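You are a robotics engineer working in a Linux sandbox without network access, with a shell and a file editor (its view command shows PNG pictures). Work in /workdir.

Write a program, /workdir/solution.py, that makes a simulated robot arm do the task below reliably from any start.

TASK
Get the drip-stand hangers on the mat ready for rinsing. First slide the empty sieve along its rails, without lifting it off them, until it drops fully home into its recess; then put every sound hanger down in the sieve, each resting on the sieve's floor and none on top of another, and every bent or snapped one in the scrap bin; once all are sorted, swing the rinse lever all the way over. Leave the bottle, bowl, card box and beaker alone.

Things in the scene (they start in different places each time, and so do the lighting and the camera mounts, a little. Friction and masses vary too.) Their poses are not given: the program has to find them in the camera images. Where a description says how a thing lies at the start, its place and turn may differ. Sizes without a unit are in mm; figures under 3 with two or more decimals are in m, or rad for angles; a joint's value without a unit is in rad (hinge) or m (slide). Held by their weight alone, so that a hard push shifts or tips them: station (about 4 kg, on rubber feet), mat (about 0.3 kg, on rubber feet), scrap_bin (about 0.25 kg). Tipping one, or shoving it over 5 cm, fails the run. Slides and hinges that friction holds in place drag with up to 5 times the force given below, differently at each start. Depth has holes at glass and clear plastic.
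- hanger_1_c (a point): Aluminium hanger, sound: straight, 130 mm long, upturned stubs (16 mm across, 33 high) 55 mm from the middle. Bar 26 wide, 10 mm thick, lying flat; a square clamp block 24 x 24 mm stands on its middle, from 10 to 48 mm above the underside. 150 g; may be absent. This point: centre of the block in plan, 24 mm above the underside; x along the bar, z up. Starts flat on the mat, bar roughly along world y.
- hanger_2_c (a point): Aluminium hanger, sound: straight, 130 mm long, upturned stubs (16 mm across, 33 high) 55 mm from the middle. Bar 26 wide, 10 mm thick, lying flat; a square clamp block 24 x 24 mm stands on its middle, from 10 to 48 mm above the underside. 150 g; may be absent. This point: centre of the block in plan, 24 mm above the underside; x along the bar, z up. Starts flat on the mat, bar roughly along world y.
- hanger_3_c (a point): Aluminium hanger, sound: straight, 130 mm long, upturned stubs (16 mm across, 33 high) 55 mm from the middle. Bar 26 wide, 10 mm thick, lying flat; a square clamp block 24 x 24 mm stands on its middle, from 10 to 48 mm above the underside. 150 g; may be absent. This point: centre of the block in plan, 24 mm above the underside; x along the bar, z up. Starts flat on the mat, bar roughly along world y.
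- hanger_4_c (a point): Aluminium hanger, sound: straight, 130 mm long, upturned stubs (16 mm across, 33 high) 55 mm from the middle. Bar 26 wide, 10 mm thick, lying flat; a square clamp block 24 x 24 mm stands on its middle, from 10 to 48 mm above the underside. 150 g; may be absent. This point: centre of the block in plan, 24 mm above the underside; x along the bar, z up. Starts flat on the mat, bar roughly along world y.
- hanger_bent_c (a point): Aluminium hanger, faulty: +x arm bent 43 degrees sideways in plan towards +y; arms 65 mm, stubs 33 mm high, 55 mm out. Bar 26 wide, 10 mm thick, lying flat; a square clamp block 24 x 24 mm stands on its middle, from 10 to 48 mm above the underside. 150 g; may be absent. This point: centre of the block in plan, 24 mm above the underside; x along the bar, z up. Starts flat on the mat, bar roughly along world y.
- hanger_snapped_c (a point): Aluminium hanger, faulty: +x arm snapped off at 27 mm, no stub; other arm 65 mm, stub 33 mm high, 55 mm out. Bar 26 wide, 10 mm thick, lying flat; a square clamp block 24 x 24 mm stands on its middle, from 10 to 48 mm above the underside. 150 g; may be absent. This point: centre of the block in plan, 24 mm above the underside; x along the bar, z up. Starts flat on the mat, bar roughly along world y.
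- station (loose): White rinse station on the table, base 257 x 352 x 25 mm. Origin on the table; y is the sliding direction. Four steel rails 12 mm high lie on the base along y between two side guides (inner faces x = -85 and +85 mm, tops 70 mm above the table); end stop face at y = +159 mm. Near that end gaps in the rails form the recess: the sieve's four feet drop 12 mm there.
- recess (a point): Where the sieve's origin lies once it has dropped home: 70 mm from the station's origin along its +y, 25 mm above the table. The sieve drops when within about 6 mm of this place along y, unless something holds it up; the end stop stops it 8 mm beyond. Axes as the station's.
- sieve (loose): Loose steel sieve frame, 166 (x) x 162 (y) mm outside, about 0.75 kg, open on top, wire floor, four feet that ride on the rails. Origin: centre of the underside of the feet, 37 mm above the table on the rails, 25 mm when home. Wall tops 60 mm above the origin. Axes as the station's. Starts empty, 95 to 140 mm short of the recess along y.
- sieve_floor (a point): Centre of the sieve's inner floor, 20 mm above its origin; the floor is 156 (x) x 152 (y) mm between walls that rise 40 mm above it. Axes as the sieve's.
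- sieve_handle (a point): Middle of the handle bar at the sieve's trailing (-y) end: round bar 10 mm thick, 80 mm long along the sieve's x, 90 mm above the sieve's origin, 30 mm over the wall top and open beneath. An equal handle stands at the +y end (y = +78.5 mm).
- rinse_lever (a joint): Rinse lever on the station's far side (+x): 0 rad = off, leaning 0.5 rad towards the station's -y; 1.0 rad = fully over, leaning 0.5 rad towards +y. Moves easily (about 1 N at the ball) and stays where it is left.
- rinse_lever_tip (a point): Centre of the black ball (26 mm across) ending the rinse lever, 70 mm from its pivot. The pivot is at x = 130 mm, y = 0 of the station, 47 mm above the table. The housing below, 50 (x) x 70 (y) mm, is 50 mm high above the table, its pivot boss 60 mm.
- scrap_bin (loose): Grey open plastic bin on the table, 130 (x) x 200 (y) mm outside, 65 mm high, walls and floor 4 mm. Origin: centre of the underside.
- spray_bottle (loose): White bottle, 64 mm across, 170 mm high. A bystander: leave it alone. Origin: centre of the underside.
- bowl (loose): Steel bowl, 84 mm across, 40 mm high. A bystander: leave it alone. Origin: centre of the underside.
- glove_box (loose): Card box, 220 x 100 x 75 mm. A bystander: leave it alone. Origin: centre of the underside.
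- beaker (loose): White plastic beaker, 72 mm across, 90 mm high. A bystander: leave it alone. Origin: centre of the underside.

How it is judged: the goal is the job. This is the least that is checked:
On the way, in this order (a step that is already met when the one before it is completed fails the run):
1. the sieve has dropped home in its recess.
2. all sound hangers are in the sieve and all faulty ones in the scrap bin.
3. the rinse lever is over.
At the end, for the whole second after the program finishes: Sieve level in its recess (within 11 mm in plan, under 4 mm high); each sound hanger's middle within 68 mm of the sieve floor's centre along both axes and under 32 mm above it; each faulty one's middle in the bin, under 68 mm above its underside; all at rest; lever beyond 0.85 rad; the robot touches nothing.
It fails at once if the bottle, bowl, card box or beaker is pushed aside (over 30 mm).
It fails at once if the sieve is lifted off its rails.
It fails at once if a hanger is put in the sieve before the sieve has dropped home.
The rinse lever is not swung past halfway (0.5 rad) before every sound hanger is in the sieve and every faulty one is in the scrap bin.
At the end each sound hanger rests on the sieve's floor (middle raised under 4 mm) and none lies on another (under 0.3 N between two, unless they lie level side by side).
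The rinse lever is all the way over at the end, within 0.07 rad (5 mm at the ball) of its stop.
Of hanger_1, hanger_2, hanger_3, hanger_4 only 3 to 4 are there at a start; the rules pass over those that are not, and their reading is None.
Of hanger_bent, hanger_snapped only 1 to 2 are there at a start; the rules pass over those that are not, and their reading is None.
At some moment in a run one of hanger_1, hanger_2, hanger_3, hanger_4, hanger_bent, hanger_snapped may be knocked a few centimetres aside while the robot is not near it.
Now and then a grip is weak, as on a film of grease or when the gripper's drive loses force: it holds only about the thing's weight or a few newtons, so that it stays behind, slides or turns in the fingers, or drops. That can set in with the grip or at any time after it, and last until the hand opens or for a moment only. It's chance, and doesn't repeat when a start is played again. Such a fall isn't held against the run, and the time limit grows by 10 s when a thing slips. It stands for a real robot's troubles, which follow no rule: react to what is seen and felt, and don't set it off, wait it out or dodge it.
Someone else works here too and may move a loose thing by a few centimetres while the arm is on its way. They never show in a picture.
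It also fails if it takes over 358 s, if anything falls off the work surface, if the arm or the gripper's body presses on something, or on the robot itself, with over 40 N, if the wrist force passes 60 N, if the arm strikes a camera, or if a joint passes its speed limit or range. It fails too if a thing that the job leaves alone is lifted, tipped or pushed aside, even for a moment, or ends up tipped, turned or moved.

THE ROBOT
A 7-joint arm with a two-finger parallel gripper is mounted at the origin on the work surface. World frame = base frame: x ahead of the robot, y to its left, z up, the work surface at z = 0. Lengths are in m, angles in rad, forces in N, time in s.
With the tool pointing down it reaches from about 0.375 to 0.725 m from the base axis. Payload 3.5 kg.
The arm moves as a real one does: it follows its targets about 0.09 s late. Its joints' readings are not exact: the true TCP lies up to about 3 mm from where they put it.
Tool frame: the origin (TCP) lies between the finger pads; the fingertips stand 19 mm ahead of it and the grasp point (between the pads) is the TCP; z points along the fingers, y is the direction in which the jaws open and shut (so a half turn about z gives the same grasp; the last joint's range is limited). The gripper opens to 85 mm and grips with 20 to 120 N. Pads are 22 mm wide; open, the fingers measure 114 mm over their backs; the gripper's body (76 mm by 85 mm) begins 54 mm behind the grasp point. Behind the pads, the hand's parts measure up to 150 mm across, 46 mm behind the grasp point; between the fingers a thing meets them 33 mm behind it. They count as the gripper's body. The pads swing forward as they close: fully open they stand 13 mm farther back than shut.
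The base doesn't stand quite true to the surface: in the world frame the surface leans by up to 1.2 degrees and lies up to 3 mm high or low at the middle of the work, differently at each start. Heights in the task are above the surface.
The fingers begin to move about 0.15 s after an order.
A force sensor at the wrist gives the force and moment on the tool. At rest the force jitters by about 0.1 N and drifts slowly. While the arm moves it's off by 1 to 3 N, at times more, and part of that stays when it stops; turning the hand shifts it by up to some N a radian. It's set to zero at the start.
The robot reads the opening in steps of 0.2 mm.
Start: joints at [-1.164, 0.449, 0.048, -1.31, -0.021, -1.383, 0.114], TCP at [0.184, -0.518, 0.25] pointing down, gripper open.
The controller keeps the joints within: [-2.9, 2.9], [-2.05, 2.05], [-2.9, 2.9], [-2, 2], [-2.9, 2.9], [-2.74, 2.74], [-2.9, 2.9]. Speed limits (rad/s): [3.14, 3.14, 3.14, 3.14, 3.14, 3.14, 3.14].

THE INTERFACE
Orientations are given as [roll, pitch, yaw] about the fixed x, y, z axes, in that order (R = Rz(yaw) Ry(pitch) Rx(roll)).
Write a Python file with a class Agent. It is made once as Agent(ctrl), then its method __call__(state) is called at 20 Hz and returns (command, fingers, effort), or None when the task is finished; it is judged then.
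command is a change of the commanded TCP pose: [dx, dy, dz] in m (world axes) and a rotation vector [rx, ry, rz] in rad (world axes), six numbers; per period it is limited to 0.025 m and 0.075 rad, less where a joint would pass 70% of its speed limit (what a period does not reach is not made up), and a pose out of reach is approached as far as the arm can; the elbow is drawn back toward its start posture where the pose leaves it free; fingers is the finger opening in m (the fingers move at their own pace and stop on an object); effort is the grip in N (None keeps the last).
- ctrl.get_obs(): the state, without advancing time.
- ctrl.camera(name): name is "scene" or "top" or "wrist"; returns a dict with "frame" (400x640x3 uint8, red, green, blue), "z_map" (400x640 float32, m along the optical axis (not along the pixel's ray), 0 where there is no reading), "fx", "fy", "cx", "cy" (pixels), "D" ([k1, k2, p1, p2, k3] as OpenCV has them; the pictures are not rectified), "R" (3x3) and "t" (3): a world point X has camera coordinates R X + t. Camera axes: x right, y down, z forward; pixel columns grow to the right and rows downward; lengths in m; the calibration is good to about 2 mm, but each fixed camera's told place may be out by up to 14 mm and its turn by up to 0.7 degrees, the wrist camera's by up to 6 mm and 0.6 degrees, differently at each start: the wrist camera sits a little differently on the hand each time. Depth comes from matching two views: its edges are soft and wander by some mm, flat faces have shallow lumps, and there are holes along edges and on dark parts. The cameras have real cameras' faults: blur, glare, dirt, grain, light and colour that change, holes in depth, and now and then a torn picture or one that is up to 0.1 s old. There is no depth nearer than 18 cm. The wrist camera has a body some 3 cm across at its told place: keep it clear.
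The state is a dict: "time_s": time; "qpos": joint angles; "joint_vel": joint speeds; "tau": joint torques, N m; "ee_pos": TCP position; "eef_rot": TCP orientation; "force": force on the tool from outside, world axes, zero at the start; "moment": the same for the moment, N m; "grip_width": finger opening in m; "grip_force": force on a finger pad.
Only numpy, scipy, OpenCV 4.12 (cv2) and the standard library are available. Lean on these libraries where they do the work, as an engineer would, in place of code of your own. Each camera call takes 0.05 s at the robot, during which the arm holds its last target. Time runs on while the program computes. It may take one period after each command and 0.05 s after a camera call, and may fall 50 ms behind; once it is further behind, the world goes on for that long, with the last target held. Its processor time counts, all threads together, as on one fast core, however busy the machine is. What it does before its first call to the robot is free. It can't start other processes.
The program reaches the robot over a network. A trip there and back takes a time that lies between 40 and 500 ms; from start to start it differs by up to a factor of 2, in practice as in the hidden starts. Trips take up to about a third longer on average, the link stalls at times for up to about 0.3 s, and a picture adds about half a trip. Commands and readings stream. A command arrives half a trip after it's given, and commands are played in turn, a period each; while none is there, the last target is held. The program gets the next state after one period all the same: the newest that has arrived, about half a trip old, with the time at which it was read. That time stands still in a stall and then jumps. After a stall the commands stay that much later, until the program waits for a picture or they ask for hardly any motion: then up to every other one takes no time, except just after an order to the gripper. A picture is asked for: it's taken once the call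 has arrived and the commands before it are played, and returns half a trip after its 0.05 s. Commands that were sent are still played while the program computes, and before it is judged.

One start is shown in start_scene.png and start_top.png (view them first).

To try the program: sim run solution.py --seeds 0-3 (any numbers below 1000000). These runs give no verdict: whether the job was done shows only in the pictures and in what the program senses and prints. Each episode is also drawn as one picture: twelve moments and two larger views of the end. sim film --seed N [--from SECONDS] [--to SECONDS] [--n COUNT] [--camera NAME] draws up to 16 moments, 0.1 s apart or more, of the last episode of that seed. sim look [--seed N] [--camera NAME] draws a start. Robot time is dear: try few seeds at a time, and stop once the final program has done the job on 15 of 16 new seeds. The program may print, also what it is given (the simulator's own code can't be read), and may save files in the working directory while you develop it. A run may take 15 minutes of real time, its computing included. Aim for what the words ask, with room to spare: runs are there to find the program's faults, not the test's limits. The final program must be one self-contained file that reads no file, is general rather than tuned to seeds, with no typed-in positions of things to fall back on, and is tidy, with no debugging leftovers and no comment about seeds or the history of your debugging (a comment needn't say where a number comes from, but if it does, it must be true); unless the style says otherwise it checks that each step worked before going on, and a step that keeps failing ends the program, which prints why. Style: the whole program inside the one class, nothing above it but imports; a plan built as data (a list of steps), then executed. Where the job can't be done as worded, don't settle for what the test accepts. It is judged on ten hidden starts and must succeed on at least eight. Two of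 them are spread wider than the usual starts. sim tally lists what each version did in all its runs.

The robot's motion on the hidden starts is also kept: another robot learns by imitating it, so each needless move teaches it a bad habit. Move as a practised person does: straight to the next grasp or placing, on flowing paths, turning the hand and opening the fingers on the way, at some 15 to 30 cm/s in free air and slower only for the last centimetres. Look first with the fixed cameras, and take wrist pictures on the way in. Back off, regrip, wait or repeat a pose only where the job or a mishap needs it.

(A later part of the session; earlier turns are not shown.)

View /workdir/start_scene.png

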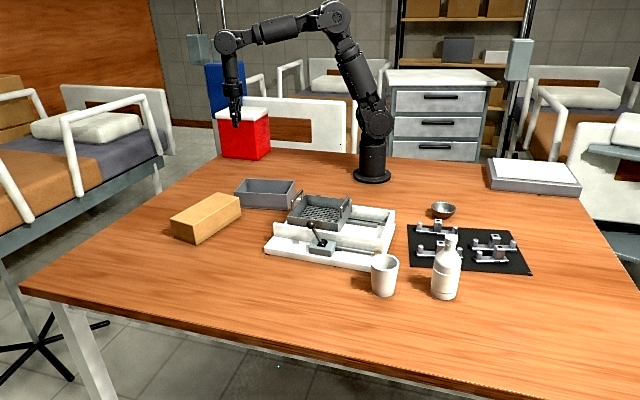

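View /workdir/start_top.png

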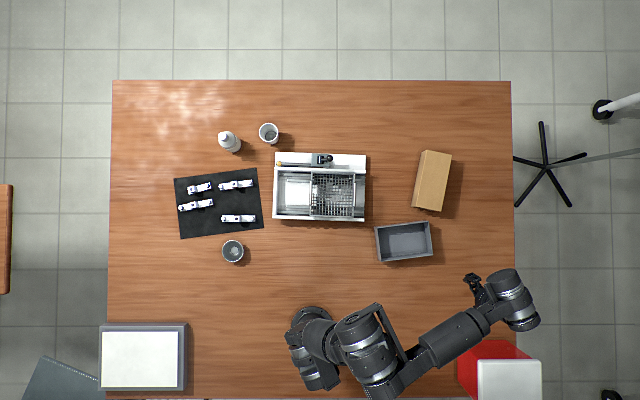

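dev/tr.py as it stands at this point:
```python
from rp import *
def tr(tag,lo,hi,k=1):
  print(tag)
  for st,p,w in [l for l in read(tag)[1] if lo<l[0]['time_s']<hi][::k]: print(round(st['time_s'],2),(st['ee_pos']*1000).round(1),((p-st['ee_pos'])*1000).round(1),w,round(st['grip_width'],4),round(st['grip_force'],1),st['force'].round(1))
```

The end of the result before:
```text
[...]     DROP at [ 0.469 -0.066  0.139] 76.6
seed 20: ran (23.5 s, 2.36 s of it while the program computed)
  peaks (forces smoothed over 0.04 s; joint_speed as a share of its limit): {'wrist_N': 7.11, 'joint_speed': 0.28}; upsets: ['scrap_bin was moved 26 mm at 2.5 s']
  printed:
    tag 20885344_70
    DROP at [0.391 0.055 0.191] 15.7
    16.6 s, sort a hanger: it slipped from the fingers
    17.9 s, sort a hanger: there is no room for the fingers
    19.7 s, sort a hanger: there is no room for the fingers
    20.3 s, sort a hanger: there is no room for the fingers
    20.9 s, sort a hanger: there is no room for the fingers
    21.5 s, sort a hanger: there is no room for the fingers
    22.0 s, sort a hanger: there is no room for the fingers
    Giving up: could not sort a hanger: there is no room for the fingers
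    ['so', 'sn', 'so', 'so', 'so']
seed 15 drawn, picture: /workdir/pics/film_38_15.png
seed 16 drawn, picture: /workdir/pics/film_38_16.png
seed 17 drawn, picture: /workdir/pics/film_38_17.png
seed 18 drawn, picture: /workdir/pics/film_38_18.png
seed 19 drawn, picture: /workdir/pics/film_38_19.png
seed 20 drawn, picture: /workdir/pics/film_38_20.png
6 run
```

```bash
cd /workdir/dev; awk '$1>18' runs/20771469_98.txt | cut -c1-150; awk '$1>16&&$1<18.5' runs/20885344_70.txt | cut -c1-150; head -8 runs/20771537_37.txt|cut -c1-150; tail -5 runs/20806647_91.txt; python3 -c "
from tr import *
tr('20771469_98',21.6,23,2);tr('20806647_91',76,78,2)
cv2.imwrite('a.png',np.vstack([show(read(t)[0][k][1]) for t,k in(('20771469_98',-1),('20885344_70',-1),('20771537_37',2))]))
"
```

View /workdir/dev/a.png

View /workdir/pics/film_38_17.png

View /workdir/pics/film_38_19.png

```text
19.8   fit 5 bent [396.   25.1 197.1] [ -0.5  -0.9 100.3] 0.0 0.74 [-133.5   43.9  173.6]
19.8   fit 5 sound [385.1  13.7  -4.2] [-13.3  -2.5  72.6] 0.36 0.22 [-145.1   29.5  -27.4]
19.8   fit 5 bent [390.6  20.5  -1.1] [-19.3  17.4 155.2] 0.26 0.26 [-139.5   36.1  -24.4]
19.8   fit 5 snapped [390.2  20.   -1.4] [-18.4  17.  155.3] 0.33 0.27 [-139.9   35.7  -24.8]
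19.8   fit 5 bent [ 329.2 -213.1  -16.1] [  88.3   10.6 -171.8] 0.42 0.17 [-205.4 -196.4  -35.5]
19.8   fit 5 bent [ 326.4 -187.4   -7.8] [137.4  18.9  22.8] 0.33 0.3 [-207.7 -170.6  -27.5]
19.8   fit 5 bent [ 330.8 -190.6  -11. ] [125.9  19.7  18.4] 0.29 0.21 [-203.3 -173.9  -30.7]
19.8   fit 5 bent [ 317.5 -205.1   10.2] [-129.  -16. -162.] 0.28 0.25 [-216.8 -187.8   -9.3]
19.8   fit 5 bent [ 327.  -214.1  -15.3] [  89.9   10.2 -171.6] 0.46 0.15 [-207.6 -197.4  -34.7]
19.8   fit 5 bent [ 320.2 -217.    13.5] [-92.4 -19.    5. ] 0.34 0.38 [-214.3 -199.7   -5.8]
19.8   fit 5 bent [ 341.4 -211.9  -15.7] [  89.3   10.3 -171. ] 0.43 0.18 [-193.2 -195.4  -35.1]
19.8   fit 5 bent [ 315.2 -214.6  -15.9] [  89.5   10.7 -171.3] 0.45 0.17 [-219.4 -197.7  -35.2]
19.8   fit 5 bent [284.8 204.4  23.5] [ 138.2  -12.2 -128.6] 0.04 0.57 [-241.8  222.4   -2.5]
19.8   fit 5 bent [285.5 212.7  39.5] [-161.3  -14.5 -123.6] 0.1 0.35 [-240.9  231.    13.3]
19.8   fit 5 bent [297.5 222.6  32. ] [-145.   -12.4   56.8] 0.03 0.64 [-228.7  240.5    5.6]
19.8   fit 5 bent [273.5 229.9  30.8] [163.7  25.9  61.3] 0.14 0.38 [-252.6  248.2    4.3]
19.8   fit 5 bent [275.9 222.   34.4] [-150.7  -12.3 -134.7] 0.09 0.42 [-250.3  240.4    8.1]
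19.8   fit 5 bent [274.8 229.1  20.8] [145.1  35.8  61.9] 0.17 0.46 [-251.3  247.3   -5.7]
19.8   fit 5 bent [290.6 223.1  37.7] [-157.4  -11.1 -131.4] 0.07 0.33 [-235.5  241.2   11.3]
19.8   fit 5 bent [279.2 204.6  39.2] [-161.   -13.7 -124.5] 0.09 0.41 [-247.3  222.9   13.1]
19.8   fit 5 bent [387.3   9.2  35.1] [-108.6  -21.3   72.3] 0.88 0.06 [-142.9   25.6   12. ]
19.8   fit 5 bent [387.2   9.3  35.2] [-108.8  -21.3   72.4] 0.88 0.06 [-143.    25.6   12. ]
19.8   fit 5 bent [387.2   9.2  35.2] [-108.8  -21.3   72.4] 0.88 0.06 [-143.    25.6   12. ]
19.8   fit 5 bent [387.2   9.3  35.2] [-108.8  -21.3   72.4] 0.88 0.06 [-143.    25.6   12. ]
19.8   fit 5 bent [387.1   9.2  35.2] [-109.2  -21.1   72.5] 0.88 0.07 [-143.2   25.6   12.1]
19.8   fit 5 bent [370.1  16.4  40.6] [-173.     0.5   86.7] 0.27 0.67 [-160.    33.2   17.4]
19.8   fit 5 bent [386.7   8.3  34.9] [-109.1  -21.3   72.4] 0.87 0.06 [-143.5   24.6   11.8]
19.8   fit 5 bent [387.2   9.3  35.1] [-108.7  -21.3   72.4] 0.88 0.06 [-143.    25.6   12. ]
19.8 grasp (array([0.3569, 0.0232, 0.0247]), array([-158.,   16.,  -11.]), 0.034)
17.9   fit 5 sieve [462.8 -54.3  23. ] [-0.3 -0.4  1.6] 0.52 0.0 [-0.3 -0.6  0. ]
17.9   fit 5 station [ 463.7 -125.5   -1.4] [-0.3 -0.3  1.6] 0.14 0.0 [ -1.3 -71.1 -24.7]
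17.9 station True [ 1.2 71.1 24.8]
17.9   fit 5 snapped [381.3 -54.9 193.9] [-0.5  0.4 95.7] 0.0 0.85 [-80.3   0.8 171.5]
17.9   fit 5 snapped [ 200.7 -309.9   11.1] [137.7  -0.3 -86.9] 0.19 0.25 [-269.2 -248.1  -11.2]
17.9   fit 5 snapped [ 197.9 -255.2    9.9] [-140.5    0.    92.5] 0.21 0.22 [-270.5 -193.3  -12.1]
17.9   fit 5 snapped [ 170.6 -251.4   13. ] [133.6   5.  105.8] 0.29 0.21 [-297.7 -188.8   -8.7]
17.9   fit 5 snapped [ 178.4 -253.9   15.4] [ 90.5 -13.9  95.9] 0.23 0.42 [-290.  -191.5   -6.5]
17.9   fit 5 snapped [ 178.3 -247.    16.5] [90.5  1.  91.9] 0.17 0.42 [-289.8 -184.6   -5.3]
17.9   fit 5 snapped [ 198.2 -261.1   10.6] [-135.3   -0.4   87.2] 0.2 0.26 [-270.4 -199.2  -11.4]
17.9   fit 5 snapped [ 177.6 -260.7   12.9] [128.6   3.1 101.7] 0.31 0.31 [-291.  -198.3   -9. ]
17.9   fit 5 snapped [ 173.4 -241.4   11.8] [127.2   5.  101.9] 0.21 0.23 [-294.6 -178.9  -10. ]
17.9   fit 5 snapped [ 301.4 -202.6   47.8] [89.3 -0.9  1.8] 0.56 0.41 [-165.3 -143.9   25.3]
17.9   fit 5 snapped [ 301.3 -202.6   48.7] [88.5 -0.9  1.8] 0.5 0.47 [-165.4 -143.9   26.2]
17.9   fit 5 snapped [ 300.2 -215.6   60.5] [-177.2   -8.8   -9.4] 0.33 0.54 [-166.8 -156.8   37.9]
17.9   fit 5 snapped [ 301.4 -202.6   45. ] [90.5 -1.4  1.8] 0.51 0.37 [-165.3 -143.8   22.5]
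17.9   fit 5 snapped [ 301.5 -202.7   46.9] [88.6 -0.6  1.7] 0.51 0.45 [-165.3 -143.9   24.3]
17.9   fit 5 snapped [ 290.7 -188.2   52.2] [-132.2   -9.4  129.7] 0.13 0.7 [-175.5 -129.2   29.8]
17.9   fit 5 snapped [ 286.4 -203.1   50. ] [89.  -0.1  1.3] 0.36 0.55 [-180.3 -144.    27.5]
17.9   fit 5 snapped [ 313.2 -202.3   49.7] [90.1  1.2  1.7] 0.31 0.64 [-153.5 -143.9   27.1]
17.9   fit 5 snapped [413.9 -26.1  56.2] [ 92.3   0.2 144.3] 0.92 0.0 [-47.9  29.4  33.7]
17.9   fit 5 snapped [413.9 -26.1  56.2] [ 92.4   0.2 144.1] 0.92 0.0 [-47.8  29.4  33.7]
17.9   fit 5 snapped [414.  -25.7  56.1] [ 92.2   0.2 143.8] 0.92 0.0 [-47.7  29.7  33.6]
17.9   fit 5 snapped [419.3 -13.5  76.1] [138.3  -5.  136.7] 0.24 0.57 [-42.   41.7  53.6]
17.9   fit 5 snapped [412.9 -14.9  56.3] [ 62.5   0.3 143. ] 0.2 0.71 [-48.5  40.5  33.9]
17.9   fit 5 snapped [441.9 -34.3  68.6] [176.8  -2.4 -60.7] 0.48 0.46 [-20.   20.3  45.9]
17.9   fit 5 snapped [414.  -26.4  56.3] [ 92.5   0.2 144.5] 0.92 0.0 [-47.8  29.1  33.7]
17.9   fit 5 snapped [412.8 -25.4  56.2] [ 92.6   0.2 144.3] 0.89 0.02 [-48.9  30.1  33.7]
17.9 grasp None
0.4 mount [ 0.0002 -0.006   0.0032] ['snapped [362.  448.   -6.4] [  0.6   0.9 104. ]', 'bent [426.  452.   -6.9] [ 0.4  0.9 96. ]', 'sound [446.  300
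4.1   fit 2 sieve [ 473.9 -200.8   39. ] [-0.4  0.4  2. ] 0.02 0.35 [ 3.9  7.2 -1.8]
4.1   fit 2 sieve [ 483.1 -146.9   38.6] [-0.2  0.4 -0.1] 0.21 0.11 [13.1 61.1 -1.3]
4.1 station False [ -0.2 -72.6  37. ]
4.7   fit 3 sieve [ 468.5 -201.    39. ] [-0.5  0.5  5.3] 0.05 0.39 [-1.5  7.  -1.9]
4.7   fit 3 sieve [ 482.7 -193.4   38.8] [-0.5  0.5 -0.3] 0.33 0.01 [12.7 14.6 -1.8]
4.7   fit 3 station [ 483.3 -124.8    2. ] [-0.2  0.2 -0.3] 0.13 0.0 [  0.6  68.9 -36.2]
4.7 station True [ -0.4 -68.7  36.6]
76.0   fit 15 sieve [513.4 -69.   21.1] [ 0.9 -1.2 -3.2] 0.24 0.02 [-0.8 -0.8  0.4]
76.0   fit 15 station [ 507.5 -139.1   -4.9] [ 0.9 -1.  -3.4] 0.21 0.0 [ -2.6 -70.6 -24.9]
76.0 station True [ 2.3 70.7 24.9]
76.0 berth [-43.7   1.   55. ] [180.   1.  -3.] 0.0199 .................................##############........###############........
76.0 sag 0.0
20771469_98
21.62 [390.3  32.9 196.5] [-26.1  -7.7 -87.5] 0.034 0.034 0.0 [-0.2  0.2  0.1]
21.72 [385.7  31.4 181.1] [-26.   -7.4 -87.4] 0.034 0.034 0.0 [-2.7  0.3 -0.8]
21.82 [381.2  30.  165.8] [-24.   -6.7 -85.8] 0.034 0.034 0.0 [-1.4 -0.7  0.2]
21.89 [377.8  28.7 154.3] [-20.9  -5.5 -86.6] 0.034 0.034 0.0 [-0.9  1.3  0.1]
21.99 [373.3  26.7 139. ] [-16.4  -3.5 -83.3] 0.034 0.034 0.0 [-1.3  0.2 -0.5]
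22.09 [368.8  25.4 123.7] [-11.9  -2.2 -78.4] 0.034 0.034 0.0 [-0.4  0.   1. ]
22.22 [363.6  23.7 104.4] [ -6.6  -0.5 -66.2] 0.034 0.034 0.0 [-0.3 -0.4  0.2]
22.32 [359.6  21.6  89.6] [ -2.7   1.6 -57.4] 0.034 0.034 0.0 [-1.4 -0.1  0.3]
22.4 [357.7  18.8  78.2] [ -0.8   4.4 -51.3] 0.034 0.034 0.0 [-2.  -1.   0.2]
20806647_91
76.15 [487.9 -57.9 191.8] [-0.4  0.2 -0.5] 0.01 0.0239 19.7 [-0.7 -0.1 -1.5]
76.24 [487.8 -58.3 191.8] [-4.3 -1.3 -7.2] 0.01 0.0239 19.7 [-0.8  0.  -1.5]
76.34 [487.8 -58.6 191.8] [-11.9  -4.5 -19.9] 0.01 0.0239 19.7 [-0.7 -0.1 -1.4]
76.44 [487.8 -58.7 191.9] [-17.7  -7.1 -32.3] 0.01 0.0239 19.7 [-0.7 -0.1 -1.6]
76.56 [487.8 -58.8 191.8] [-19.1  -7.5 -42.8] 0.01 0.0239 19.7 [-0.1  0.3 -1.3]
76.6 [487.4 -58.9 191.4] [-18.7  -7.5 -52.4] 0.01 0.0239 19.7 [ 0.1  0.2 -1.7]
76.7 [484.8 -60.  186.6] [-16.1  -6.4 -57.7] 0.01 0.0239 19.7 [-0.3 -0.4 -1.9]
76.83 [475.9 -63.4 171.4] [ -7.1  -3.  -52.4] 0.01 0.0239 19.7 [-1.3 -1.6 -0.9]
76.95 [469.2 -66.4 158.7] [ -0.4   0.1 -49.7] 0.01 0.0239 19.7 [-1.9 -0.4 -2.5]
77.0 [467.6 -67.  153.7] [  1.2   0.7 -54.7] 0.01 0.0239 19.7 [-0.8 -0.6 -1.6]
77.1 [467.9 -68.1 143.4] [  0.8   1.8 -53.5] 0.01 0.0239 19.7 [ 0.1 -0.4 -2. ]
77.24 [469.  -68.1 128.8] [ -0.3   1.7 -44.4] 0.01 0.0318 0.0 [-0.6 -0.2  0.2]
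77.34 [468.8 -67.9 118.5] [ -0.    1.5 -37.7] 0.01 0.032 0.0 [-0.7  0.5 -0.3]
```

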